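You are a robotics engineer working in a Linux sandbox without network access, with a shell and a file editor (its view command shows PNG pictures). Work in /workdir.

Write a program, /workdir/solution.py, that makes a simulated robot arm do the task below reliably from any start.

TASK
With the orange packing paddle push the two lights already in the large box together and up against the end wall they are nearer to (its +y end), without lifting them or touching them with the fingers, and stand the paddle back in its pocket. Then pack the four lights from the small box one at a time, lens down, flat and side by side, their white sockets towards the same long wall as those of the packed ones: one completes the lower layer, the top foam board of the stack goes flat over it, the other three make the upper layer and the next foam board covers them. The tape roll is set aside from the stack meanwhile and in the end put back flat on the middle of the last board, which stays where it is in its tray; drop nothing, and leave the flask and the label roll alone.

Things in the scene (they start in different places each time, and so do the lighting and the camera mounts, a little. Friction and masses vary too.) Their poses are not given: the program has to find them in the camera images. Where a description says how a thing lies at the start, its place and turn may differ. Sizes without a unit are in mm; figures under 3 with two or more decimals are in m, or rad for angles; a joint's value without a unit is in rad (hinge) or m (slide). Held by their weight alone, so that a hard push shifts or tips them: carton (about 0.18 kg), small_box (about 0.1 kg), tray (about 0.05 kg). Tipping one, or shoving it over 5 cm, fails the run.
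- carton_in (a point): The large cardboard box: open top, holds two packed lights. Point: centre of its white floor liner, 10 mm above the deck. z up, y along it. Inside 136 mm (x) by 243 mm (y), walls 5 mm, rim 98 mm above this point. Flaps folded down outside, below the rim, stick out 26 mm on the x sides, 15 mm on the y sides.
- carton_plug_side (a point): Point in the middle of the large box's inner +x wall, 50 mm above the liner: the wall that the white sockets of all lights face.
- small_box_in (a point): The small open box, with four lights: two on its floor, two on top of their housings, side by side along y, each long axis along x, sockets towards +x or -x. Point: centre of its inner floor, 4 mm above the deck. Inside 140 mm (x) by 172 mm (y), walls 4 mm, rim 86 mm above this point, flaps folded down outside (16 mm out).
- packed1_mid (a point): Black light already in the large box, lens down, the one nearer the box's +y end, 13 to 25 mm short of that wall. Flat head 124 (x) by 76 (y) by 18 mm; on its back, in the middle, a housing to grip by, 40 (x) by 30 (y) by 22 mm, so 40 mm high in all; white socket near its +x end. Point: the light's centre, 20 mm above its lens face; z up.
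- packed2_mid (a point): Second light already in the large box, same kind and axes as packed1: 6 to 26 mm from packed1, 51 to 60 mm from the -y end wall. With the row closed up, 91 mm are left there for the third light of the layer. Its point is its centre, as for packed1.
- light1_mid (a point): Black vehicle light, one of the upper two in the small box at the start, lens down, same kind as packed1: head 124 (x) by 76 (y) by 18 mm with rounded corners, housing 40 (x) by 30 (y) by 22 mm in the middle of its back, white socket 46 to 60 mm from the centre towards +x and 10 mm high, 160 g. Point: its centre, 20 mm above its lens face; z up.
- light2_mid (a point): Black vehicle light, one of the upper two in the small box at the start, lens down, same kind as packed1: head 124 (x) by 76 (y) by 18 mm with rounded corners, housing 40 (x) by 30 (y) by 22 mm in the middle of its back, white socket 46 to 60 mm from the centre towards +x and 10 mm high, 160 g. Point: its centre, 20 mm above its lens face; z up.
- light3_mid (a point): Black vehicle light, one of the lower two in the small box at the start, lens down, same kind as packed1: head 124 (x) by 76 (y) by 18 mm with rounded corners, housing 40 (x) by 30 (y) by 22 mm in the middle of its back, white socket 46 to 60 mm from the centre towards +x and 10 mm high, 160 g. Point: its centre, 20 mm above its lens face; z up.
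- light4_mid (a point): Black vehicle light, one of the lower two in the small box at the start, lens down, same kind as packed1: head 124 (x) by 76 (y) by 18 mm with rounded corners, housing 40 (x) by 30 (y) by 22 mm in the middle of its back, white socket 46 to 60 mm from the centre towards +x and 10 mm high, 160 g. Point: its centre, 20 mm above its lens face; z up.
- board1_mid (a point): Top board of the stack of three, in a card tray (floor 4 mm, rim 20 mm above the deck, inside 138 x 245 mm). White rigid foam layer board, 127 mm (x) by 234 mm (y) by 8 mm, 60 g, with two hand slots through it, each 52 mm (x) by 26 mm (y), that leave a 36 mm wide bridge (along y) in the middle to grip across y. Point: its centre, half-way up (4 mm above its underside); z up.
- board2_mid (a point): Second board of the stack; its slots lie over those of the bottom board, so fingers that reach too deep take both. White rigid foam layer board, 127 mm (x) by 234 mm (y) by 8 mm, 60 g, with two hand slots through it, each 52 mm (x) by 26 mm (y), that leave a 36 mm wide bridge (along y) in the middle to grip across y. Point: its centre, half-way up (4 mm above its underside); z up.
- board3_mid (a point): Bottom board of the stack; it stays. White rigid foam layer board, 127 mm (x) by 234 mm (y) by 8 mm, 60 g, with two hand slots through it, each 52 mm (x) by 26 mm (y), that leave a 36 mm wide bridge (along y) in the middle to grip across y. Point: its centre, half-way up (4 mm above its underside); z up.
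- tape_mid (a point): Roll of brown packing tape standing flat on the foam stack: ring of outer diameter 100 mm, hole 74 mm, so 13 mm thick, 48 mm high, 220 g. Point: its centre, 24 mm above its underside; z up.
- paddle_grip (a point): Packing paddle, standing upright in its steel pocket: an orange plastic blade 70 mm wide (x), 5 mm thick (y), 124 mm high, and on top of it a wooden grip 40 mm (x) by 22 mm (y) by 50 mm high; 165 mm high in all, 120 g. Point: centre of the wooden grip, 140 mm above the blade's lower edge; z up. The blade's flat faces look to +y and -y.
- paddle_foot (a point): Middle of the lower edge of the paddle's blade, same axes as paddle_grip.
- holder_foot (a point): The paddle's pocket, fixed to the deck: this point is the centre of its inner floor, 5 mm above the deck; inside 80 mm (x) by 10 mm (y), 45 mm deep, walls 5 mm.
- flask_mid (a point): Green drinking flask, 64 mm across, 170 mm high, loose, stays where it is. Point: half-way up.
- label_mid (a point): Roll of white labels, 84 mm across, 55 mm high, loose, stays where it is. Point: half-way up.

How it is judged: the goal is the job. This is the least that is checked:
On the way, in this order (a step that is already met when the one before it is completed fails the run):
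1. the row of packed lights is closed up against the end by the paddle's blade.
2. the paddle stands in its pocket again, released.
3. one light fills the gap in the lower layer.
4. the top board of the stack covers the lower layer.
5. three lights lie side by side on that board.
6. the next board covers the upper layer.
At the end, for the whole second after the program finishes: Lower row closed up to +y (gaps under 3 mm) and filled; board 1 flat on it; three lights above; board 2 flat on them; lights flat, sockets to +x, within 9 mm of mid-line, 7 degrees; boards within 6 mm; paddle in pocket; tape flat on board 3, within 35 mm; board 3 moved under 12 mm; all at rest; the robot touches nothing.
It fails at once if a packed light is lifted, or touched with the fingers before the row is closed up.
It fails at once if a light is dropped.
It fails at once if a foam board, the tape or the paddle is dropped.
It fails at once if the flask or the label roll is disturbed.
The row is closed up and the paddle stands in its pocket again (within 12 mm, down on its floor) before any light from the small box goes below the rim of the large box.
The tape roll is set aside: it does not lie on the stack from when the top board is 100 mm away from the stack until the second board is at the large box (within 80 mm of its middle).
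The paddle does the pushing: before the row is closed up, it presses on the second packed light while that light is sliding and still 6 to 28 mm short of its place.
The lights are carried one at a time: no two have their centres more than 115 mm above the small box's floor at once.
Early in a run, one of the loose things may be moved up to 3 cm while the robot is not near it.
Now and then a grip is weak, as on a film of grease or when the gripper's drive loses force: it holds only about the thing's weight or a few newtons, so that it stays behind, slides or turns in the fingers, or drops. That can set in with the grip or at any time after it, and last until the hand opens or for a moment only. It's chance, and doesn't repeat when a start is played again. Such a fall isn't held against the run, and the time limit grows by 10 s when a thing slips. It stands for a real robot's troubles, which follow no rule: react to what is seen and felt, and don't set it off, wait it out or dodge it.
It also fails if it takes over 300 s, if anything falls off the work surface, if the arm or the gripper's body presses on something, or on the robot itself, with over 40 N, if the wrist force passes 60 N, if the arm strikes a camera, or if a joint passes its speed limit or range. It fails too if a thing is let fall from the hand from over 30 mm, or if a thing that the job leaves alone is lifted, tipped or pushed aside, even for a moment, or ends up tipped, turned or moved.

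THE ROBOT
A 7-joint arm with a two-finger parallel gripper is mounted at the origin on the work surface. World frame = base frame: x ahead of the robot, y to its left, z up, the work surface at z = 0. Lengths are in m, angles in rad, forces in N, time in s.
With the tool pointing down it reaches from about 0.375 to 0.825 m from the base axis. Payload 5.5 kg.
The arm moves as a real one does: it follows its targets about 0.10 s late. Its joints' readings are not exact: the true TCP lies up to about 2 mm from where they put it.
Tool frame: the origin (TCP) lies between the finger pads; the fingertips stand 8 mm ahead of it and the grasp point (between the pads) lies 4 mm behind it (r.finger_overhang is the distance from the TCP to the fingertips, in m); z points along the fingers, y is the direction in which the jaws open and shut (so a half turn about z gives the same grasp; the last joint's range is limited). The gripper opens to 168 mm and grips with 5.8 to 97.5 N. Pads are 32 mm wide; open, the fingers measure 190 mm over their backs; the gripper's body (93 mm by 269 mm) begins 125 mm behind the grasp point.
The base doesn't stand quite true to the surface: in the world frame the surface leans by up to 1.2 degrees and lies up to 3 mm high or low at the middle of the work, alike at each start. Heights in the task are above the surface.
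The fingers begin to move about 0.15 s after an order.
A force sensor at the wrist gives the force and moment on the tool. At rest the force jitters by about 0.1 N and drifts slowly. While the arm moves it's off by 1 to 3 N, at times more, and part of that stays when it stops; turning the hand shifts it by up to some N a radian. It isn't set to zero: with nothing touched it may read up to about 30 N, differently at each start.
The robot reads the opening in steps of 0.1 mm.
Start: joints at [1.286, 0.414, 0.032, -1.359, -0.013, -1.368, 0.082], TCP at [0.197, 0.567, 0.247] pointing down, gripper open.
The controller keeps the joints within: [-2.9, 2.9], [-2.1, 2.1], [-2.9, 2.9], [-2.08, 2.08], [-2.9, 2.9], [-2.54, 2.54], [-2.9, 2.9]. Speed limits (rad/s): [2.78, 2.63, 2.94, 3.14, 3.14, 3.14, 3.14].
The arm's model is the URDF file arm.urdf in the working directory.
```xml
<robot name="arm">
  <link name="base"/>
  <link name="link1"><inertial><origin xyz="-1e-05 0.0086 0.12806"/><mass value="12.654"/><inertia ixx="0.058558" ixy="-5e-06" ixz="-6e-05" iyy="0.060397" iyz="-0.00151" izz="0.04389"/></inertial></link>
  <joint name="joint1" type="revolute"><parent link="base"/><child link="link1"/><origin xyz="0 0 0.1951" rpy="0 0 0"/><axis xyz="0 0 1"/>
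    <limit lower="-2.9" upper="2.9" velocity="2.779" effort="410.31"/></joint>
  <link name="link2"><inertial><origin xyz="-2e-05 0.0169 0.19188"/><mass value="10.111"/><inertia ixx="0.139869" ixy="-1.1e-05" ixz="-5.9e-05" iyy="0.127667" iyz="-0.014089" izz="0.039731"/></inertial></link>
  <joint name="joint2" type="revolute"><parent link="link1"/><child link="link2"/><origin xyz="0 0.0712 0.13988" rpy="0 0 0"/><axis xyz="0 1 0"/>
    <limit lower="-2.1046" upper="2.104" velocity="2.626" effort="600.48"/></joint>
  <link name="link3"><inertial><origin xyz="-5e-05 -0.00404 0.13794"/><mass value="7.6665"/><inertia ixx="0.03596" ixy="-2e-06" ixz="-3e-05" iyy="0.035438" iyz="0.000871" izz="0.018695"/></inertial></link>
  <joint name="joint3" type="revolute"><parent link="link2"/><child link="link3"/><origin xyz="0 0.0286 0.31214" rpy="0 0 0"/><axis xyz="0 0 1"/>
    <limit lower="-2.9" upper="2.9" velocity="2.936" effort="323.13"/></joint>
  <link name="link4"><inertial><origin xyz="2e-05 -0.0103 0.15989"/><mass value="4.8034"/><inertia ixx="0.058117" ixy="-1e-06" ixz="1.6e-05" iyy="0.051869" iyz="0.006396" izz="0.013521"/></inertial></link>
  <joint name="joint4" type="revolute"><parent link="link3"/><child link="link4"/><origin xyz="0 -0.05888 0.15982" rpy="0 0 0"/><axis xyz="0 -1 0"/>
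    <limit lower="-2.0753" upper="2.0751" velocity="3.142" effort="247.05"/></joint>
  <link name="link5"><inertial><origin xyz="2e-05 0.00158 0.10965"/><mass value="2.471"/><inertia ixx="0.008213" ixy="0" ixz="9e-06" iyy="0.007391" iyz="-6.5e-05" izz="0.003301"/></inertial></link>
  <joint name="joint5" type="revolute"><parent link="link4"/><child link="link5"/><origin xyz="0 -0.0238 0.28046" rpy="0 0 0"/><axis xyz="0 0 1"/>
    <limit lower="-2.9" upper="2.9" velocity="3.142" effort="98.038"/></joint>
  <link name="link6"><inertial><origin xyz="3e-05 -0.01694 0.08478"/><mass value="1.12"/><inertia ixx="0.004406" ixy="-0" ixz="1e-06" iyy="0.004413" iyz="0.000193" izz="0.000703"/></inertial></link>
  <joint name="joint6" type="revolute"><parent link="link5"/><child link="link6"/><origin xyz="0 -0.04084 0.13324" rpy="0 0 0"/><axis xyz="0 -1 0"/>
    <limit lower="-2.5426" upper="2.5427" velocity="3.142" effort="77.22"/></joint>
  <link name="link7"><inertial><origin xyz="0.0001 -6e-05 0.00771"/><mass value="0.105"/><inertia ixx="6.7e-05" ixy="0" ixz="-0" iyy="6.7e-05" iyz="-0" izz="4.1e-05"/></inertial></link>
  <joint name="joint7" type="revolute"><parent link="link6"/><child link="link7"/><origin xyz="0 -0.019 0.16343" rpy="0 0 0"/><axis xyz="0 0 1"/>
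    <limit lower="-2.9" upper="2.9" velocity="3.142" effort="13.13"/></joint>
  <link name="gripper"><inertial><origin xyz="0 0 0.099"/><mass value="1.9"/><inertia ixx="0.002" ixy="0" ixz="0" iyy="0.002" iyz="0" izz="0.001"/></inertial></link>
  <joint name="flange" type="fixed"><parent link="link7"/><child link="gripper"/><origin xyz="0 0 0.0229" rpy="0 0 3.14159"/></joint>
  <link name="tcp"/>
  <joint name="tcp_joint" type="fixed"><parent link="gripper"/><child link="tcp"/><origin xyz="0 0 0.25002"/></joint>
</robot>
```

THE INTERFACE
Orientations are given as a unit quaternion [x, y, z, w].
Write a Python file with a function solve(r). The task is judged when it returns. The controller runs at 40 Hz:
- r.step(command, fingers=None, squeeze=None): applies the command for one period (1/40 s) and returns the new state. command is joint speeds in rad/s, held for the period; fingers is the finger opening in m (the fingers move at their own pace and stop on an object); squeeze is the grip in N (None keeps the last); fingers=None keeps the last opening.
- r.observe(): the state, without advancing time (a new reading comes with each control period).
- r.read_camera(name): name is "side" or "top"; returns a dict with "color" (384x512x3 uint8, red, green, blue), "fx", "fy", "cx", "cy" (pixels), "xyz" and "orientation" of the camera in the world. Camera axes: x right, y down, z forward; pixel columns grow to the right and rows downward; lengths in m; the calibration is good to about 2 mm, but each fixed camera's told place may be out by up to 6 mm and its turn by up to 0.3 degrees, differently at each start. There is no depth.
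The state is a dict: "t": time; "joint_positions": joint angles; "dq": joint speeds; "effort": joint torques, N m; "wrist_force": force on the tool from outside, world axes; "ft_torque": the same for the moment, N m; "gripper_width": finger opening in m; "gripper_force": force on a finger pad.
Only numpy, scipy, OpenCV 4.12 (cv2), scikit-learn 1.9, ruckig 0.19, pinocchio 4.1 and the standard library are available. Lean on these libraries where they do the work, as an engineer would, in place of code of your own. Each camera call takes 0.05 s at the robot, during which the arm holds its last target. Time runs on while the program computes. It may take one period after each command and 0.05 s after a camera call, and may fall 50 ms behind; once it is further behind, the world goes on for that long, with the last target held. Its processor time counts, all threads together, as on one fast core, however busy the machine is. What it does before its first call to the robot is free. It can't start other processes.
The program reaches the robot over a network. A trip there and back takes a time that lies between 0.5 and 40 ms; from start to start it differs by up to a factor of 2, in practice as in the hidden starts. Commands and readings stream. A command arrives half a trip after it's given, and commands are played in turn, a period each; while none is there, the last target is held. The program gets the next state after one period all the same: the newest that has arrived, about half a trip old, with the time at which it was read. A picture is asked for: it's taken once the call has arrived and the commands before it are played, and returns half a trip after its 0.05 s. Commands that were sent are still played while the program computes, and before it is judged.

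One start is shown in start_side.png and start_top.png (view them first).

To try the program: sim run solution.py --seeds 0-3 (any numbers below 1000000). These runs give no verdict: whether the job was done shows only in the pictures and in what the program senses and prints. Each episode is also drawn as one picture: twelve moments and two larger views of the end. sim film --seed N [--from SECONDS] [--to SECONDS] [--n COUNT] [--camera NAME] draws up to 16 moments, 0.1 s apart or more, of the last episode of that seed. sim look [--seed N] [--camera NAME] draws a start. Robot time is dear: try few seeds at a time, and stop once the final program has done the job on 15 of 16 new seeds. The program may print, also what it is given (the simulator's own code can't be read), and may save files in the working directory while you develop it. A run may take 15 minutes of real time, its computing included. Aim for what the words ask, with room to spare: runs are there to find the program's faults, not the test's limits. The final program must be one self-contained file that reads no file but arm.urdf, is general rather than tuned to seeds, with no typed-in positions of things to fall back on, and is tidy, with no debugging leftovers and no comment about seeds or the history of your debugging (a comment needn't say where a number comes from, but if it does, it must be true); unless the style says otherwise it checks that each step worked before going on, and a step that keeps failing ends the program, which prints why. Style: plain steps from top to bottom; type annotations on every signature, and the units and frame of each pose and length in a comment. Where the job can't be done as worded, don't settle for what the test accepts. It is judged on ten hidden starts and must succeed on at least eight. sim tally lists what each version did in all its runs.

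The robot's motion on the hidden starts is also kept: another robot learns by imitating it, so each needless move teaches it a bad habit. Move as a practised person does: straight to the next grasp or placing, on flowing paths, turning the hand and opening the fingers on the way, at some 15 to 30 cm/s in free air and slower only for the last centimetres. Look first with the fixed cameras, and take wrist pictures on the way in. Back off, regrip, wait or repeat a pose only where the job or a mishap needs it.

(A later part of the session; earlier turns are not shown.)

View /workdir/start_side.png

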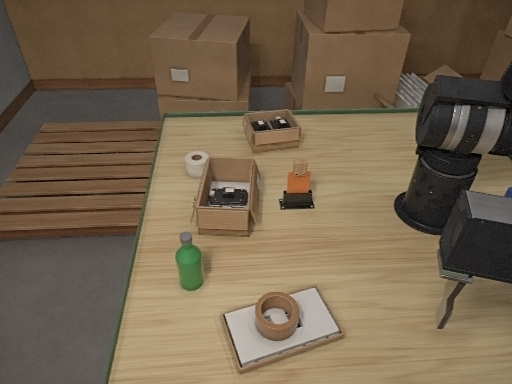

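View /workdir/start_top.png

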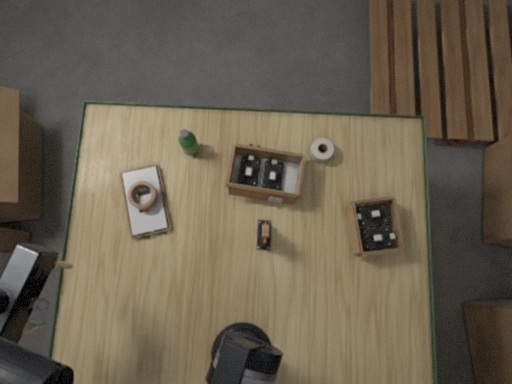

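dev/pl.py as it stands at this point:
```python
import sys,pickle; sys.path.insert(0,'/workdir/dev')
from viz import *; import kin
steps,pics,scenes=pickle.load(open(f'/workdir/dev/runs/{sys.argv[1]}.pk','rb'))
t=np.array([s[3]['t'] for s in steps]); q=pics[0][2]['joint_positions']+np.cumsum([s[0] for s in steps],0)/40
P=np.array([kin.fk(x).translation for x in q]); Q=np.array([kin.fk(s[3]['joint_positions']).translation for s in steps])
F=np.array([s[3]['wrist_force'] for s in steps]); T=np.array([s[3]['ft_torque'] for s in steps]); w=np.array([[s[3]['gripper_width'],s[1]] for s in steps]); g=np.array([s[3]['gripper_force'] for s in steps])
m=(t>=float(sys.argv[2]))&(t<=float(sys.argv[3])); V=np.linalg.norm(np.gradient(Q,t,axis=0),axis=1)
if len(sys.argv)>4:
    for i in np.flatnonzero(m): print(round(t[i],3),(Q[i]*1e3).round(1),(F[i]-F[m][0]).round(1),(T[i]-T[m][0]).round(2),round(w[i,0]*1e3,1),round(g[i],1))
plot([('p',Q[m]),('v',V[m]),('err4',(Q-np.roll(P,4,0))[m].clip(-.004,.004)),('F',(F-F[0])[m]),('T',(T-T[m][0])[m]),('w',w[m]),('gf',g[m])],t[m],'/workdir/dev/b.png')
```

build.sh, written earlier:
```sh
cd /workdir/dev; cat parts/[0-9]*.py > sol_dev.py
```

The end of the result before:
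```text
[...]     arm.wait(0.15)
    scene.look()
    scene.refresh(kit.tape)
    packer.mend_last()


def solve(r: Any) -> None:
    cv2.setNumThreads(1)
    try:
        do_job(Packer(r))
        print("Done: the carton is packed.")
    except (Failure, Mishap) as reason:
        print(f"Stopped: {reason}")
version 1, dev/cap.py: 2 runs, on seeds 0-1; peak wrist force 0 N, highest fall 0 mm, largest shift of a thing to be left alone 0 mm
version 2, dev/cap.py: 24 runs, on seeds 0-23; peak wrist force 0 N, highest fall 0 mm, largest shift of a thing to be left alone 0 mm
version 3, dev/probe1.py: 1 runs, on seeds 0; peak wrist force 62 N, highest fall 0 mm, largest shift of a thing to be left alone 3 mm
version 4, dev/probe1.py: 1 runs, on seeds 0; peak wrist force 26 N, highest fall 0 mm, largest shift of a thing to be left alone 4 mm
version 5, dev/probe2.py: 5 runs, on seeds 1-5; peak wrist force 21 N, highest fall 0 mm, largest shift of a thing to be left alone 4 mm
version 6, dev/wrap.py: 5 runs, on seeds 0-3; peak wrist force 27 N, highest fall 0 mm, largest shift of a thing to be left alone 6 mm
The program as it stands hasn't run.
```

```bash
cd /workdir; echo '{}' > dev/inject.txt; cat dev/probe2.py; sim --help; sim run --help
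```

```text
import sys; sys.path.insert(0,'/workdir/dev')
from kin import *
import pickle
def solve(r):
  a=A(r); a.snap(); key=int(a.pics[0]['top']['xyz'][0]*1e5); print(key)
  try:
    a.move([0.25,0.52,0.017,1.2],fingers=0.0,squeeze=20); a.touch(); 
    a.move([0.25,0.52,0.21,1.2],fingers=0.05)
    for p in ([0.55,0.38,0.2,1.57],[0.65,0.0,0.2,0],[0.47,0.0,0.2,-1.57],[0.55,-0.38,0.2,-1.57]):
        a.move(p); a.wait(.3); a.snap()
    a.move([0.3,-0.52,0.2,-1.2],fingers=0); a.move([0.25,-0.52,0.018,-1.2]); a.touch()
  finally:
    pickle.dump((a.log,a.pics),open(f'/workdir/dev/p2/{key}.pk','wb'))
usage: sim [-h] {run,look,film,tally} ...

positional arguments:
  {run,look,film,tally}

options:
  -h, --help            show this help message and exit
usage: sim run [-h] [--seeds SEEDS] [--film] program

positional arguments:
  program

options:
  -h, --help     show this help message and exit
  --seeds SEEDS
  --film
```

```bash
cd /workdir; sh dev/build.sh; time sim run dev/wrap.py --seeds 3-6
```

```text
seed 3: ran (86.86 s, 3.98 s of it while the program computed)
  peaks (forces smoothed over 0.04 s; joint_speed as a share of its limit): {'wrist_N': 27.3, 'joint_speed': 0.55}
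  printed:
    39.4 light: the hand met something
    85.3 Done: the carton is packed.
    key 28773 t 85.3083
seed 4: ran (77.29 s, 3.44 s of it while the program computed)
  peaks (forces smoothed over 0.04 s; joint_speed as a share of its limit): {'wrist_N': 29.32, 'joint_speed': 0.63}
  printed:
    63.3 board: the grip is weak
    75.7 Done: the carton is packed.
    key 26430 t 75.725
seed 5: ran (87.38 s, 3.57 s of it while the program computed)
  peaks (forces smoothed over 0.04 s; joint_speed as a share of its limit): {'wrist_N': 28.05, 'joint_speed': 0.64}
  printed:
    77.8 tape: it does not lie where it was put
    86.0 Done: the carton is packed.
    key 27308 t 85.9833
seed 6: ran (83.28 s, 4.17 s of it while the program computed)
  peaks (forces smoothed over 0.04 s; joint_speed as a share of its limit): {'wrist_N': 23.35, 'joint_speed': 0.6}
  printed:
    55.5 light: it slipped out of the fingers
    81.7 Done: the carton is packed.
    key 30027 t 81.7417
seed 3 drawn, picture: /workdir/pics/film_42_3.png
seed 4 drawn, picture: /workdir/pics/film_42_4.png
seed 5 drawn, picture: /workdir/pics/film_42_5.png
seed 6 drawn, picture: /workdir/pics/film_42_6.png
4 run

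real	2m38.228s
user	0m0.021s
sys	0m0.008s
```

```bash
cd /workdir; grep -v -e pair -e ' hand ' -e calib dev/runs/28773.txt | cut -c1-260; sim tally | tail -3
```

View /workdir/pics/film_42_3.png

```text
  0.00 spots [0.73 0.74 0.73 0.81 0.41 0.35]
  0.00 boxes [0.53 0.58 0.59 0.8 ]
  0.00 expect carton 0.8
  0.00 expect small box 0.85
  0.00 expect stack of boards 0.85
  0.00 expect paddle 0.61
  0.00 expect flask 0.74
  0.00 expect label roll 0.87
  0.00 locate carton {'top': [1.02, 0.97, 0.95], 'side': [0.96, 0.11, 1.03]} nan [608.7  64.2   0.    1.1] [('packed light', nan, [0.6, 62.9, 10.0, 1.6]), ('packed light', nan, [-0.7, -28.3, 10.0, -0.9])]
  0.00 locate small box {'top': [1.04, 1.03, 0.96], 'side': [1.02, 0.51, 0.48]} nan [ 484.5 -473.1    0.   -97.6] [('light', nan, [-2.4, 40.6, 44.0, 0.8]), ('light', nan, [-2.7, -43.6, 44.0, 179.2])]
  0.00 locate tray {'top': [1.04, 0.79, 0.74], 'side': [1.05, 0.75, 0.91]} nan [436.7 355.4   0.   97. ] [('board', nan, [1.9, -0.5, 20.0, -0.0]), ('tape', nan, [1.6, -15.8, 28.0, -106.6])]
  0.00 locate pocket {'top': [1.12, 1.05], 'side': [2.06, 0.76]} nan [433.   52.1   0.   -3.5] [('paddle', nan, [0.9, 0.4, 5.0, 0.0])]
  4.57 correct [-1.8 -0.2 -0.  -0. ]
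  5.17 locate carton {'top': [0.66, 0.45, 0.8], 'side': [0.96, 0.14, 1.01]} 0.7 [604.8  67.4   0.    1.1] [('packed light', nan, [2.1, 63.2, 10.0, 1.6]), ('packed light', 0.84, [-0.3, -27.6, 10.0, -1.7])]
  5.36 grip paddle 22.0 20.0 [  -0.1    0.1 -118.    -0. ] [0. 0. 0.]
 10.18 locate carton {'top': [0.16, 0.0, 0.0], 'side': [0.87, 0.0, 0.77]} 0.18 [604.5  68.8   0.    0.9] [('packed light', nan, [2.2, 83.5, 10.0, 0.0]), ('packed light', 0.67, [-0.7, 6.7, 10.0, 0.5])]
 14.03 land paddle True 0.2 [0.5 0.1 0.  0. ] [-0.5  0.2  2.8] False
 14.18 locate carton {'top': [0.67, 0.5, 0.55], 'side': [0.96, 0.0, 0.79]} 0.8 [604.7  68.6   0.    1.5] [('packed light', 0.85, [2.7, 83.9, 10.0, 0.0]), ('packed light', 0.61, [-0.2, 7.8, 10.0, -0.1])]
 14.18 locate flask {'top': [1.08], 'side': [1.04]} 0.74 [ 704.6 -259.2    0.    -9.4] []
 14.18 locate small box {'top': [1.03, 1.02, 0.96], 'side': [0.83, 0.52, 0.45]} 0.87 [ 479.8 -469.8    0.   -97.8] [('light', 0.95, [-2.2, 40.7, 44.0, 1.0]), ('light', 0.87, [-2.2, -43.4, 44.0, 178.8])]
 18.48 locate carton {'top': [1.02, 0.96, 0.98], 'side': [0.96, 0.0, 0.78]} 0.81 [605.2  69.2   0.    1.5] [('packed light', 0.87, [1.1, 83.5, 10.0, 0.6]), ('packed light', 0.8, [-1.3, 7.9, 10.0, -0.6])]
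 18.76 grip light 29.9 16.0 [ -0.9   0.4 -22.9  -0. ] [0. 0. 0.]
 23.26 land light True 2.5 [ 0.7 -0.   0.   0.1] [0. 0. 0.] False
 23.41 locate tray {'top': [0.37, 0.27, 0.3], 'side': [1.04, 0.73, 0.9]} 0.88 [435.2 357.7   0.   96.9] [('board', 0.79, [3.6, -0.8, 20.0, -0.0]), ('tape', 0.78, [3.4, -22.6, 28.0, -104.9])]
 23.41 JUMP flask [ 7.7 -3.8  0.   0. ]
 23.41 locate flask {'top': [1.1], 'side': [0.82]} 0.75 [ 704.9 -258.8    0.    -8.6] []
 23.41 locate label roll {'top': [1.07], 'side': [1.05]} 0.86 [690.2 295.    0.    4.5] []
 27.27 locate carton {'top': [1.02, 0.95, 0.94, 0.96], 'side': [0.7, 0.0, 0.4, 0.81]} 0.81 [605.4  68.6   0.    1.1] [('packed light', 0.87, [1.1, 83.7, 10.0, 0.6]), ('packed light', 0.84, [-1.2, 7.7, 10.0, 0.0]), ('light', 0.78, [-2.0, -70.5, 10.0, 0.2])]
 27.77 grip tape 98.4 16.0 [  1.1   0.4 -18.5 180. ] [0. 0. 0.]
 30.29 land tape True 0.4 [-0.  -0.6  0.  -0. ] [-2.2 -0.8  7.4] False
 30.44 locate tray {'top': [1.04, 0.98], 'side': [0.0, 0.0]} 0.86 [435.  357.4   0.   96.8] [('board', 0.79, [3.2, -2.1, 20.0, 0.1])]
 33.02 locate tape {'top': [0.0], 'side': [0.39]} 0.46 [ 470.6  509.5    0.  -260. ] []
 33.02 locate carton {'top': [1.02, 0.95, 0.98, 0.94], 'side': [0.82, 0.0, 0.68, 0.85]} 0.82 [605.5  68.5   0.    1.1] [('packed light', 0.86, [0.9, 83.7, 10.0, 0.9]), ('packed light', 0.82, [-1.1, 7.6, 10.0, -0.1]), ('light', 0.83, [-1.8, -70.6, 10.0, 0.1])]
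 33.60 grip board 35.8 16.0 [  0.6  -0.2  -2.4 180. ] [0. 0. 0.]
 38.55 land board True -2.2 [   1.3    0.1    0.  -180. ] [-0.2  0.1 15.4] True
 38.70 way ['top'] [0.69 0.88]
 38.70 locate small box {'top': [1.03, 0.97, 0.92], 'side': [0.75, 0.53, 0.07]} 0.82 [ 480.1 -468.8    0.   -98.1] [('light', 0.87, [-2.5, -43.0, 44.0, 179.2]), ('light', 0.91, [-5.1, 42.8, 4.0, -178.5])]
 42.38 locate carton {'top': [1.02], 'side': [0.97]} 0.9 [605.5  70.9   0.    1.3] []
 42.38 JUMP small box [ 1.2 15.8  0.   0. ]
 42.38 locate small box {'top': [0.15], 'side': [1.0]} 0.31 [ 482.  -462.1    0.   -95.3] []
 42.38 locate tray {'top': [1.04], 'side': [1.02]} 0.94 [435.9 359.1   0.   96.7] []
 42.38 spots [ 0.22  0.17 -1.   -1.   -1.   -1.    0.18  0.09 -1.  ]
 42.38 trial [ 438. -460.   44.   81.] 0.81 47
 42.38 trial [608. 147.  58. 181.] 0.31 -650
 42.38 trial [ 506. -652.    0.   49.] 0.17 109
 42.38 trial [209. -81.   0. 294.] 0.23 -435
 42.38 trial [ 209. -340.    0.  221.] 0.28 -299
 42.38 trial [188. -37.   0. 330.] -1.0 -384
 42.38 trial [ 198. -307.    0.    0.] -1.0 -300
 42.38 trial [ 198. -270.    0.    0.] -1.0 -325
 42.38 height [0.004, 0.0441] 44 0.04400000000000001 44 [8, 5, 1, 6, 11, 20, 32, 41, 44, 35, 21, 0, -20, -30, -70, -64, -56, -40, -26, -15, -16, -14, -17, -21, -25]
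 42.38 found [ 436.4 -462.1   44.1   82.2] 0.842908630846124 True
 45.57 locate carton {'top': [1.01, 0.92], 'side': [0.96, 0.71]} 0.9 [605.7  73.7   0.    1.3] [('board', 0.81, [1.3, -3.3, 50.0, -180.0])]
 45.77 grip light 29.9 16.0 [  0.6   0.2 -22.9   0. ] [0. 0. 0.]
 50.37 land light True 0.5 [0.2 0.3 0.  0. ] [-1.   0.7  7.8] False
 50.52 way ['top'] [0.81 0.87]
 50.52 locate small box {'top': [1.03, 0.91, 0.85], 'side': [0.53, 0.0, 0.01]} 0.81 [ 480.  -469.3    0.   -98. ] [('light', 0.9, [-5.4, 42.3, 4.0, -179.4]), ('light', 0.9, [-3.6, -42.4, 4.0, -0.4])]
 55.10 locate carton {'top': [1.01, 0.62, 1.06], 'side': [0.96, 0.54, 0.47]} 0.88 [606.1  73.6   0.    1.1] [('board', 0.83, [0.9, -3.3, 50.0, -179.6]), ('light', 0.89, [3.1, 81.7, 58.0, 0.9])]
 55.38 grip light 29.9 16.0 [  0.3  -0.1 -22.9  -0. ] [0. 0. 0.]
 59.88 land light True 0.4 [ 0.2  0.2  0.  -0. ] [-0.9  0.4  5.9] False
 60.02 locate small box {'top': [1.03, 0.82], 'side': [0.84, 0.06]} 0.75 [ 480.4 -469.     0.   -97.8] [('light', 0.93, [-3.3, -42.4, 4.0, -0.3])]
 64.40 locate carton {'top': [1.01, 1.04, 1.06], 'side': [0.96, 0.85, 0.48]} 0.88 [605.8  74.    0.    1.3] [('light', 0.89, [2.3, 3.8, 58.0, -0.2]), ('light', 0.89, [3.9, 80.9, 58.0, 0.8])]
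 64.78 grip light 30.0 16.0 [ -0.4  -0.1 -22.8   0. ] [0. 0. 0.]
 69.11 land light True 0.4 [0.4 0.1 0.  0. ] [-1.1 -0.3  8.6] False
 69.26 locate tray {'top': [0.52, 0.5], 'side': [1.02, 0.97]} 0.94 [433.6 357.9   0.   96.8] [('board', 0.92, [0.9, -0.2, 12.0, -0.0])]
 72.82 locate carton {'top': [1.01, 1.05, 1.05, 1.06], 'side': [0.83, 0.86, 0.81, 0.42]} 0.76 [606.1  73.9   0.    1.1] [('light', 0.9, [2.2, 3.1, 58.0, 0.5]), ('light', 0.89, [-0.6, -73.4, 58.0, -0.3]), ('light', 0.89, [3.5, 81.4, 58.0, 0.7])]
 73.26 grip board 35.8 16.0 [  0.5  -0.2  -2.4 180. ] [0. 0. 0.]
 77.26 land board True 0.4 [   0.8    0.     0.  -180. ] [-1.  -0.1  7.2] False
 77.41 JUMP tape [-7.3 -8.   0.   0. ]
 77.41 locate tape {'top': [0.8], 'side': [0.39]} 0.56 [ 470.2  509.     0.  -254.3] []
 81.06 locate carton {'top': [1.01, 0.97], 'side': [0.96, 0.95]} 0.95 [606.1  75.    0.    1.2] [('board', 0.94, [1.9, -1.8, 98.0, 179.9])]
 81.06 locate tray {'top': [1.04, 0.98], 'side': [0.0, 0.0]} 0.85 [432.7 356.3   0.   97. ] [('board', 0.81, [3.8, -2.7, 4.0, -0.1])]
 81.33 grip tape 98.4 16.0 [  0.3  -0.1 -18.4 180. ] [0. 0. 0.]
 83.78 land tape True 0.4 [-0.  -0.4  0.  -0. ] [-0.2 -2.3 11.9] False
 85.31 locate tray {'top': [0.58, 0.45, 0.32], 'side': [1.02, 0.67, 0.89]} 0.91 [433.7 357.6   0.   96.5] [('board', 0.86, [3.2, -1.2, 4.0, 0.3]), ('tape', 0.8, [-1.6, 1.4, 12.0, 0.5])]
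 85.31 PRINT Done: the carton is packed.
version 6, dev/wrap.py: 5 runs, on seeds 0-3; peak wrist force 27 N, highest fall 0 mm, largest shift of a thing to be left alone 6 mm
version 7, dev/wrap.py: 4 runs, on seeds 3-6; peak wrist force 29 N, highest fall 0 mm, largest shift of a thing to be left alone 6 mm
The program as it stands hasn't run.
```

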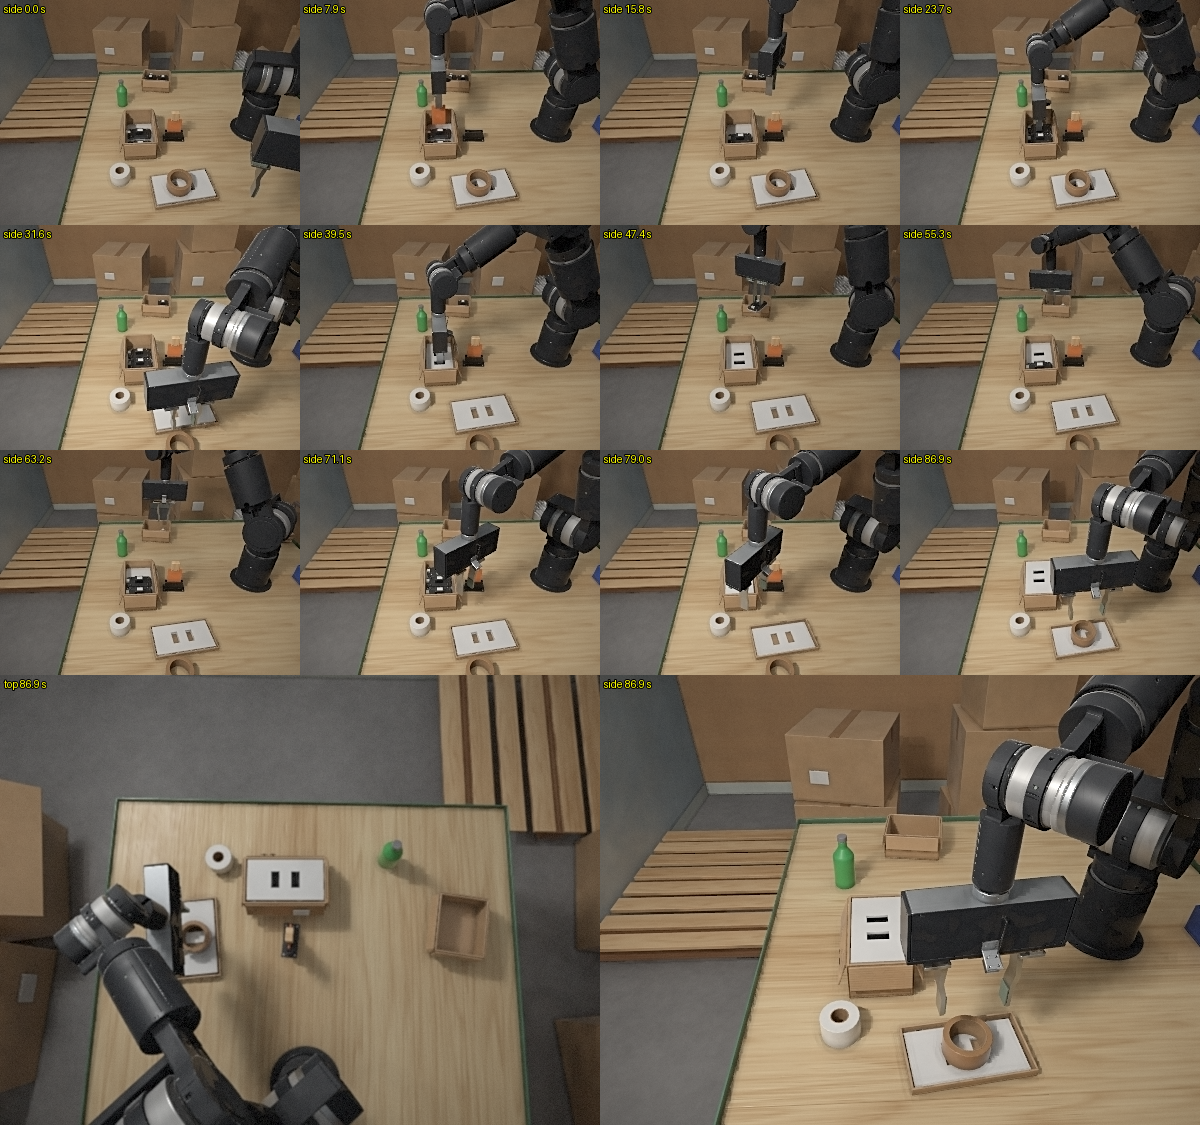

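```bash
cd /workdir; cat dev/pl.py; OMP_NUM_THREADS=1 python3 dev/pl.py 28773 22.0 23.6 p;  OMP_NUM_THREADS=1 python3 dev/pl.py 28773 37.4 39.8 p
```

```bash
cd /workdir; for k in 26430 27308 30027; do echo == $k; grep -v -e pair -e ' hand ' -e calib -e expect dev/runs/$k.txt | cut -c1-250; done
```

```text
import sys,pickle; sys.path.insert(0,'/workdir/dev')
from viz import *; import kin
steps,pics,scenes=pickle.load(open(f'/workdir/dev/runs/{sys.argv[1]}.pk','rb'))
t=np.array([s[3]['t'] for s in steps]); q=pics[0][2]['joint_positions']+np.cumsum([s[0] for s in steps],0)/40
P=np.array([kin.fk(x).translation for x in q]); Q=np.array([kin.fk(s[3]['joint_positions']).translation for s in steps])
F=np.array([s[3]['wrist_force'] for s in steps]); T=np.array([s[3]['ft_torque'] for s in steps]); w=np.array([[s[3]['gripper_width'],s[1]] for s in steps]); g=np.array([s[3]['gripper_force'] for s in steps])
m=(t>=float(sys.argv[2]))&(t<=float(sys.argv[3])); V=np.linalg.norm(np.gradient(Q,t,axis=0),axis=1)
if len(sys.argv)>4:
    for i in np.flatnonzero(m): print(round(t[i],3),(Q[i]*1e3).round(1),(F[i]-F[m][0]).round(1),(T[i]-T[m][0]).round(2),round(w[i,0]*1e3,1),round(g[i],1))
plot([('p',Q[m]),('v',V[m]),('err4',(Q-np.roll(P,4,0))[m].clip(-.004,.004)),('F',(F-F[0])[m]),('T',(T-T[m][0])[m]),('w',w[m]),('gf',g[m])],t[m],'/workdir/dev/b.png')
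22.008 [609.   -6.4 108.2] [0. 0. 0.] [0. 0. 0.] 29.9 16.0
22.033 [608.9  -6.4 105. ] [-0.2 -0.3 -0.6] [-0.   -0.    0.01] 29.9 16.0
22.058 [608.9  -6.3 101.8] [ 0.5 -0.3 -0.5] [ 0. -0.  0.] 29.9 16.0
22.083 [608.9  -6.2  98.6] [ 0.5 -0.6 -0.1] [ 0.01 -0.    0.01] 29.9 16.0
22.108 [608.8  -6.2  95.3] [ 0.6 -2.1 -0.1] [ 0.   -0.    0.01] 29.9 16.0
22.133 [608.8  -6.1  92.1] [ 0.2 -1.4  0.2] [0.04 0.   0.01] 29.9 16.0
22.158 [608.8  -6.2  88.9] [ 0.3 -1.1 -1.2] [ 0.02 -0.    0.01] 29.9 16.0
22.183 [608.8  -6.3  85.7] [-0.4 -1.4  0.6] [ 0.   -0.    0.01] 29.9 16.0
22.208 [608.8  -6.4  82.5] [ 0.1 -0.8  0.1] [-0.   -0.    0.01] 29.9 16.0
22.233 [608.7  -6.4  79.3] [-0.2 -0.9  0.3] [-0.   -0.01  0.01] 29.9 16.0
22.258 [608.7  -6.5  76.1] [-0.5  0.1  1.1] [-0.   -0.02  0.01] 29.9 16.0
22.283 [608.6  -6.6  72.9] [-0.5 -0.1  0.8] [ 0.   -0.01  0.01] 29.9 16.0
22.308 [608.5  -6.6  69.8] [-1.2 -0.4  0.3] [ 0.   -0.02  0.01] 29.9 16.0
22.333 [608.4  -6.7  66.9] [-1.9  0.4  0.4] [ 0.   -0.02  0.01] 29.9 16.0
22.358 [608.2  -6.7  64.1] [-1.4  0.5 -0.1] [ 0.   -0.01  0.01] 29.9 16.0
22.383 [608.   -6.7  61.6] [-1.   0.1 -1.2] [0.   0.   0.01] 29.9 16.0
22.408 [607.8  -6.8  59.4] [-0.7 -0.3 -0.4] [0.01 0.01 0.01] 29.9 16.0
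22.433 [607.6  -6.8  57.6] [-0.6 -1.  -0.5] [0.01 0.02 0.01] 29.9 16.0
22.458 [607.5  -6.8  56.2] [-1.2 -0.2 -0.1] [0.   0.03 0.01] 29.9 16.0
22.483 [607.5  -6.9  55.1] [-1.1 -1.   0.4] [0.   0.03 0.  ] 29.9 16.0
22.508 [607.6  -6.9  54.3] [-0.7 -0.7 -0. ] [0.   0.02 0.01] 29.9 16.0
22.533 [607.8  -6.9  53.7] [ 0.4 -1.3 -0. ] [0.01 0.01 0.01] 29.9 16.0
22.558 [608.1  -6.9  53.3] [ 0.  -0.8  0.1] [0.01 0.   0.01] 29.9 16.0
22.583 [608.4  -6.9  53. ] [ 0.1 -1.1  0.5] [0.   0.   0.01] 29.9 16.0
22.608 [608.8  -6.9  52.8] [ 0.4 -1.2  0.6] [ 0.   -0.02  0.  ] 29.9 16.0
22.633 [609.   -6.9  52.4] [ 0.3 -0.8  0.9] [ 0.   -0.02  0.01] 29.9 16.0
22.658 [609.1  -6.9  52.1] [ 0.3 -1.1  1. ] [-0.04 -0.02 -0.  ] 29.9 16.0
22.683 [609.3  -6.8  51.7] [ 0.1 -1.5  1.2] [-0.03 -0.02  0.  ] 29.9 16.0
22.708 [609.3  -6.6  51.2] [ 0.2 -1.2  1.2] [-0.05 -0.02  0.01] 29.9 16.0
22.733 [609.3  -6.2  50.7] [ 0.5 -0.9  1.1] [-0.04 -0.02  0.01] 29.9 16.0
22.758 [609.3  -5.8  50. ] [ 0.8 -0.6  0.6] [-0.04 -0.01  0.01] 29.9 16.0
22.783 [609.2  -5.2  49.4] [ 0.6 -0.7  0.4] [-0.03 -0.    0.01] 29.9 16.0
22.808 [609.1  -4.6  48.7] [-0.2 -0.8  0.3] [-0.01  0.    0.02] 29.9 16.0
22.833 [609.   -3.9  48. ] [ 0.  -1.1  0.2] [0.   0.01 0.01] 29.9 16.0
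22.858 [608.8  -3.2  47.2] [ 0.5 -0.9 -0.2] [0.01 0.   0.01] 29.9 16.0
22.883 [608.8  -2.5  46.5] [-0.3 -0.7  0.3] [0.02 0.   0.01] 29.9 16.0
22.908 [608.7  -1.8  45.8] [ 0.1 -0.1  0.7] [0.03 0.   0.01] 29.9 16.0
22.933 [608.6  -1.3  45.1] [ 0.6 -0.7  0.7] [ 0.05 -0.01  0.01] 29.9 16.0
22.958 [608.5  -0.8  44.4] [ 0.1 -0.5  1.6] [ 0.06 -0.07  0.  ] 29.9 16.0
22.983 [608.5  -0.7  44. ] [-2.5 -1.3 32.7] [-0.12  0.93 -0.01] 29.9 16.0
23.008 [608.6  -0.7  43.7] [-0.1 -0.7 30.7] [ 0.1   0.29 -0.04] 29.9 16.0
23.033 [608.6  -0.7  43.7] [-1.8 -2.  29.4] [-0.27  0.63 -0.07] 29.9 16.0
23.058 [608.6  -0.7  43.7] [-1.7 -1.5 29.4] [-0.18  0.65 -0.08] 29.9 16.0
23.083 [608.6  -0.7  43.7] [-1.7 -1.6 29.4] [-0.14  0.65 -0.07] 29.9 16.0
23.108 [608.6  -0.7  43.7] [-1.9 -1.6 29.4] [-0.13  0.65 -0.08] 29.9 16.0
23.133 [608.6  -0.7  43.7] [-1.9 -1.6 29.1] [-0.14  0.64 -0.09] 29.9 16.0
23.158 [608.6  -0.7  43.7] [-1.8 -1.6 29.2] [-0.14  0.65 -0.07] 29.9 16.0
23.183 [608.6  -0.7  43.6] [-1.7 -1.6 29.7] [-0.14  0.64 -0.08] 29.9 16.0
23.208 [608.6  -0.7  43.7] [-1.8 -1.6 29.4] [-0.14  0.64 -0.08] 29.9 16.0
23.233 [608.6  -0.7  43.6] [-1.7 -1.4 29.3] [-0.14  0.65 -0.08] 29.9 16.0
23.258 [608.6  -0.7  43.7] [-1.9 -1.6 29.4] [-0.14  0.64 -0.08] 29.9 16.0
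23.283 [608.6  -0.7  43.6] [-1.7 -1.5 29.2] [-0.14  0.65 -0.08] 29.9 16.0
23.308 [608.6  -0.7  43.6] [-1.9 -1.5 29.3] [-0.14  0.65 -0.08] 29.9 16.0
23.333 [608.6  -0.7  43.7] [-1.8 -1.6 29.3] [-0.14  0.64 -0.08] 29.9 16.0
23.358 [608.6  -0.7  43.7] [-1.6 -1.5 29.2] [-0.13  0.64 -0.08] 29.9 16.0
23.383 [608.6  -0.7  43.7] [-1.7 -1.6 29.3] [-0.14  0.65 -0.08] 29.9 16.0
23.408 [608.5  -0.7  43.6] [-1.9 -1.5 29.3] [-0.14  0.64 -0.08] 29.9 16.0
37.4 [606.6  68.7  77.7] [0. 0. 0.] [0. 0. 0.] 35.8 16.0
37.425 [606.4  68.6  76.3] [-0.8 -0.8 -0.2] [-0.    0.01 -0.  ] 35.8 16.0
37.45 [606.3  68.6  75.2] [-0.6 -0.3  0.4] [0.   0.01 0.  ] 35.8 16.0
37.475 [606.3  68.6  74.2] [-0.4 -0.7 -0. ] [ 0.01  0.01 -0.  ] 35.8 16.0
37.5 [606.3  68.6  73.5] [-0.8  0.1  0.1] [0.01 0.01 0.  ] 35.8 16.0
37.525 [606.4  68.7  72.8] [-0.7  0.1  0.3] [0.01 0.   0.  ] 35.8 16.0
37.55 [606.6  68.7  72.3] [-0.6 -0.2 -0. ] [ 0.01 -0.    0.01] 35.8 16.0
37.575 [606.8  68.7  71.9] [-1.1  0.   0.3] [ 0.01 -0.    0.01] 35.8 16.0
37.6 [606.9  68.7  71.5] [-1.3 -0.5  0.4] [ 0.01 -0.01 -0.  ] 35.8 16.0
37.625 [607.1  68.7  71.1] [-0.9 -0.2 -0. ] [ 0.01 -0.01  0.  ] 35.8 16.0
37.65 [607.2  68.8  70.6] [-0.5 -0.4  1. ] [ 0.01 -0.01  0.  ] 35.8 16.0
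37.675 [607.2  68.8  70.1] [-0.9 -0.2  0.5] [ 0. -0.  0.] 35.8 16.0
37.7 [607.3  68.8  69.6] [-1.1 -0.5  0.2] [0. 0. 0.] 35.8 16.0
37.725 [607.3  68.8  69. ] [-1.6 -0.4  0.5] [ 0.   -0.   -0.01] 35.8 16.0
37.75 [607.3  68.8  68.4] [-1.2  0.   0.1] [ 0.01  0.01 -0.  ] 35.8 16.0
37.775 [607.2  68.8  67.8] [-1.4  0.1  0.9] [ 0.  0. -0.] 35.8 16.0
37.8 [607.2  68.8  67.2] [-1.5  0.1  1. ] [ 0.  0. -0.] 35.8 16.0
37.825 [607.1  68.7  66.4] [-1.2  0.2  0.6] [ 0.01  0.01 -0.  ] 35.8 16.0
37.85 [607.1  68.8  65.8] [-1.4 -0.5  0.6] [ 0. -0. -0.] 35.8 16.0
37.875 [607.   68.7  65.1] [-1.8 -0.3  0.1] [0.01 0.01 0.  ] 35.8 16.0
37.9 [607.   68.7  64.4] [-1.   0.3  0.3] [0.02 0.   0.  ] 35.8 16.0
37.925 [606.9  68.7  63.7] [-0.8  0.3 -0.5] [0. 0. 0.] 35.8 16.0
37.95 [606.8  68.7  63.1] [-1.4  0.4 -0.4] [-0.    0.    0.01] 35.8 16.0
37.975 [606.7  68.7  62.6] [-1.4  0.6 -0.4] [ 0.01  0.   -0.  ] 35.8 16.0
38.0 [606.6  68.7  62.1] [-1.5  0.   0. ] [0.01 0.02 0.  ] 35.8 16.0
38.025 [606.6  68.7  61.7] [-1.5 -0.4  0.4] [-0.    0.02 -0.  ] 35.9 9.6
38.05 [606.6  68.7  61.5] [-1.3 -0.3  0.3] [-0.    0.02 -0.  ] 35.9 6.9
38.075 [606.6  68.7  61.3] [-1.4  0.   0.3] [0.   0.01 0.  ] 35.9 6.2
38.1 [606.6  68.7  61.1] [-1.7 -0.   0.2] [-0.    0.01 -0.  ] 35.9 6.0
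38.125 [606.7  68.7  61. ] [-1.4  0.1  1.1] [-0.    0.05  0.  ] 35.9 5.9
38.15 [606.8  68.7  60.9] [-1.5 -0.2  1.4] [-0.02  0.06  0.  ] 35.9 5.8
38.175 [606.8  68.7  60.8] [-1.5 -0.3  1.4] [-0.03  0.05 -0.  ] 35.9 5.8
38.2 [606.9  68.7  60.8] [-1.5 -0.7  1.8] [-0.04  0.04 -0.  ] 35.9 5.8
38.225 [607.   68.7  60.7] [-1.5 -0.7  1.8] [-0.05  0.03 -0.  ] 35.9 5.8
38.25 [607.   68.7  60.6] [-1.4 -0.6  1.9] [-0.06  0.01 -0.01] 35.9 5.8
38.275 [607.   68.7  60.4] [-1.4 -0.7  1.5] [-0.06  0.01 -0.  ] 35.9 5.8
38.3 [607.   68.7  60.2] [-1.1 -0.7  1.9] [-0.06  0.   -0.01] 35.9 5.8
38.325 [607.   68.7  60.1] [-1.4 -0.5  1.2] [-0.06 -0.01 -0.  ] 35.9 5.8
38.35 [607.   68.7  59.9] [-1.4 -0.2  1.3] [-0.06 -0.01  0.  ] 35.9 5.8
38.375 [607.   68.7  59.7] [-1.3 -0.3  1.3] [-0.06 -0.01  0.  ] 35.9 5.8
38.4 [607.   68.7  59.5] [-1.4 -0.3  1.2] [-0.05 -0.01  0.  ] 35.9 5.8
38.425 [607.   68.7  59.3] [-1.3 -0.5  1.4] [-0.05 -0.01  0.  ] 35.9 5.8
38.45 [606.9  68.7  59.1] [-1.5 -0.3  1.5] [-0.04 -0.01  0.01] 35.9 5.8
38.475 [606.9  68.7  58.9] [-1.  -0.4  1.7] [-0.05 -0.01 -0.  ] 35.9 5.8
38.5 [606.9  68.7  58.7] [-1.2 -0.6  1.7] [-0.04 -0.01  0.  ] 35.9 5.8
38.525 [606.9  68.7  58.5] [-1.7 -0.6  9.1] [0.2  0.17 0.01] 35.9 9.4
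38.55 [606.9  68.7  58.4] [-1.6 -0.2 16.8] [0.41 0.23 0.  ] 35.9 11.0
38.575 [606.9  68.7  58.4] [-1.5  0.2 16.9] [ 0.53  0.16 -0.  ] 36.0 9.7
38.6 [607.   68.7  58.4] [-1.6  0.3 17.3] [0.53 0.16 0.  ] 36.0 9.2
38.625 [606.9  68.7  58.4] [-1.8  0.2 17.2] [0.49 0.16 0.01] 36.0 8.7
38.65 [607.   68.7  58.4] [-1.7  0.1 17. ] [0.51 0.16 0.  ] 36.0 8.5
38.675 [607.   68.7  58.4] [-1.5 -0.1 17.1] [ 0.5   0.16 -0.  ] 36.0 8.3
38.7 [606.9  68.7  58.4] [-1.6  0.1 17.1] [0.49 0.16 0.01] 36.0 8.2
38.825 [607.2  67.7  58.5] [-1.2 -7.3 12. ] [-1.72 -0.   -0.01] 47.2 5.6
38.85 [607.2  67.7  58.5] [-1.1 -8.4 11.8] [-1.93 -0.01 -0.01] 47.8 5.6
38.875 [607.2  67.7  58.5] [-1.4 -7.7 12. ] [-1.82 -0.   -0.01] 48.4 5.6
38.9 [607.2  67.7  58.5] [-1.3 -8.2 12.2] [-1.93 -0.   -0.01] 48.5 5.6
38.925 [607.2  67.7  58.5] [-1.4 -7.9 12. ] [-1.87 -0.   -0.01] 48.6 5.6
38.95 [607.1  67.7  58.5] [-1.4 -8.1 12. ] [-1.91 -0.01 -0.01] 48.8 5.6
38.975 [607.2  67.7  58.5] [-1.4 -8.1 12.2] [-1.89 -0.   -0.01] 48.8 5.6
39.0 [607.2  67.7  58.5] [-1.4 -8.2 12. ] [-1.9  -0.01 -0.01] 48.9 5.6
39.025 [607.2  67.7  58.5] [-1.6 -8.1 12. ] [-1.9  -0.   -0.01] 48.9 5.6
39.05 [607.2  67.7  58.5] [-1.1 -8.1 12. ] [-1.89 -0.01 -0.01] 48.9 5.6
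39.075 [607.2  67.7  58.5] [-0.1 -8.  11.3] [-1.9  -0.21 -0.02] 48.9 5.4
39.1 [606.9  67.7  58.6] [ 1.7 -1.4  3.1] [-0.22 -0.55 -0.03] 48.9 1.1
39.125 [606.2  67.6  58.9] [-1.2  0.5  0. ] [0.06 0.04 0.01] 48.9 0.0
39.15 [605.8  67.5  59.3] [-2.8 -1.1  3.4] [-0.08  0.2   0.  ] 48.9 0.0
39.175 [605.8  67.5  59.2] [-1.4  0.2  0.3] [0.05 0.04 0.  ] 49.0 0.0
39.2 [605.8  67.5  59.2] [ 0.6 -0.3  2.2] [ 0.   -0.19 -0.  ] 49.0 0.0
39.225 [605.7  67.6  59. ] [-1.5  0.3  0.2] [0.03 0.06 0.  ] 49.0 0.0
39.25 [605.6  67.5  58.9] [-1.   0.1  1.5] [-0.01 -0.01 -0.  ] 49.0 0.0
39.275 [605.5  67.5  58.7] [-1.3  0.5  0.5] [0.03 0.01 0.  ] 49.0 0.0
39.3 [605.5  67.5  58.6] [-2.   0.   6.3] [0.1  0.42 0.05] 49.0 2.7
39.325 [605.6  67.5  58.6] [-3.1  0.  10.3] [0.22 0.63 0.06] 49.0 4.7
39.35 [605.6  67.5  58.6] [-3.3 -1.2 10. ] [-0.08  0.71  0.07] 49.0 4.5
39.375 [605.6  67.5  58.5] [-3.7 -1.2 10.6] [-0.13  0.71  0.06] 49.0 4.7
39.4 [605.6  67.5  58.6] [-3.6 -1.3 10.4] [-0.13  0.73  0.07] 49.0 4.7
39.425 [605.6  67.6  58.6] [-3.8 -1.2 10.5] [-0.14  0.76  0.08] 49.0 4.7
39.45 [605.6  67.5  58.6] [-3.7 -1.2 10.5] [-0.13  0.77  0.07] 49.0 4.7
39.475 [605.6  67.5  58.6] [-3.8 -1.4 10.3] [-0.13  0.78  0.08] 49.0 4.7
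39.5 [605.6  67.5  58.5] [-3.8 -1.3 10.4] [-0.13  0.78  0.07] 49.0 4.7
39.525 [605.6  67.5  58.6] [-4.  -1.2 10.5] [-0.13  0.78  0.08] 49.0 4.7
39.55 [605.7  67.8  58.6] [-1.8  4.2 10. ] [ 1.23  0.29 -0.01] 47.4 4.8
39.575 [605.9  68.   58.5] [-2.1  2.8  9.4] [1.   0.27 0.  ] 45.7 4.2
39.6 [606.   68.   58.5] [-2.   2.9  7.2] [ 0.91  0.22 -0.  ] 44.6 3.3
39.625 [606.1  68.   58.6] [-1.6  2.3  7.1] [ 0.82  0.15 -0.  ] 44.0 2.9
39.65 [606.1  68.1  58.6] [-1.7  3.1  7. ] [0.9  0.14 0.01] 43.6 2.9
39.675 [606.2  68.1  58.6] [-1.8  2.6  6.9] [0.85 0.11 0.  ] 43.3 2.8
39.7 [606.2  68.1  58.6] [-1.7  2.9  6.9] [0.89 0.08 0.  ] 43.3 2.8
39.725 [606.2  68.1  58.6] [-1.6  2.5  6.8] [0.87 0.06 0.  ] 43.1 2.8
39.75 [606.2  68.1  58.6] [-1.6  2.4  6.5] [ 0.86  0.1  -0.  ] 43.1 2.7
39.775 [606.2  68.1  58.6] [-2.7  1.2  4.4] [0.5  0.35 0.03] 43.0 1.6
39.8 [606.3  68.1  58.6] [-1.8 -0.4  0.8] [-0.01  0.05  0.  ] 43.0 0.0
```

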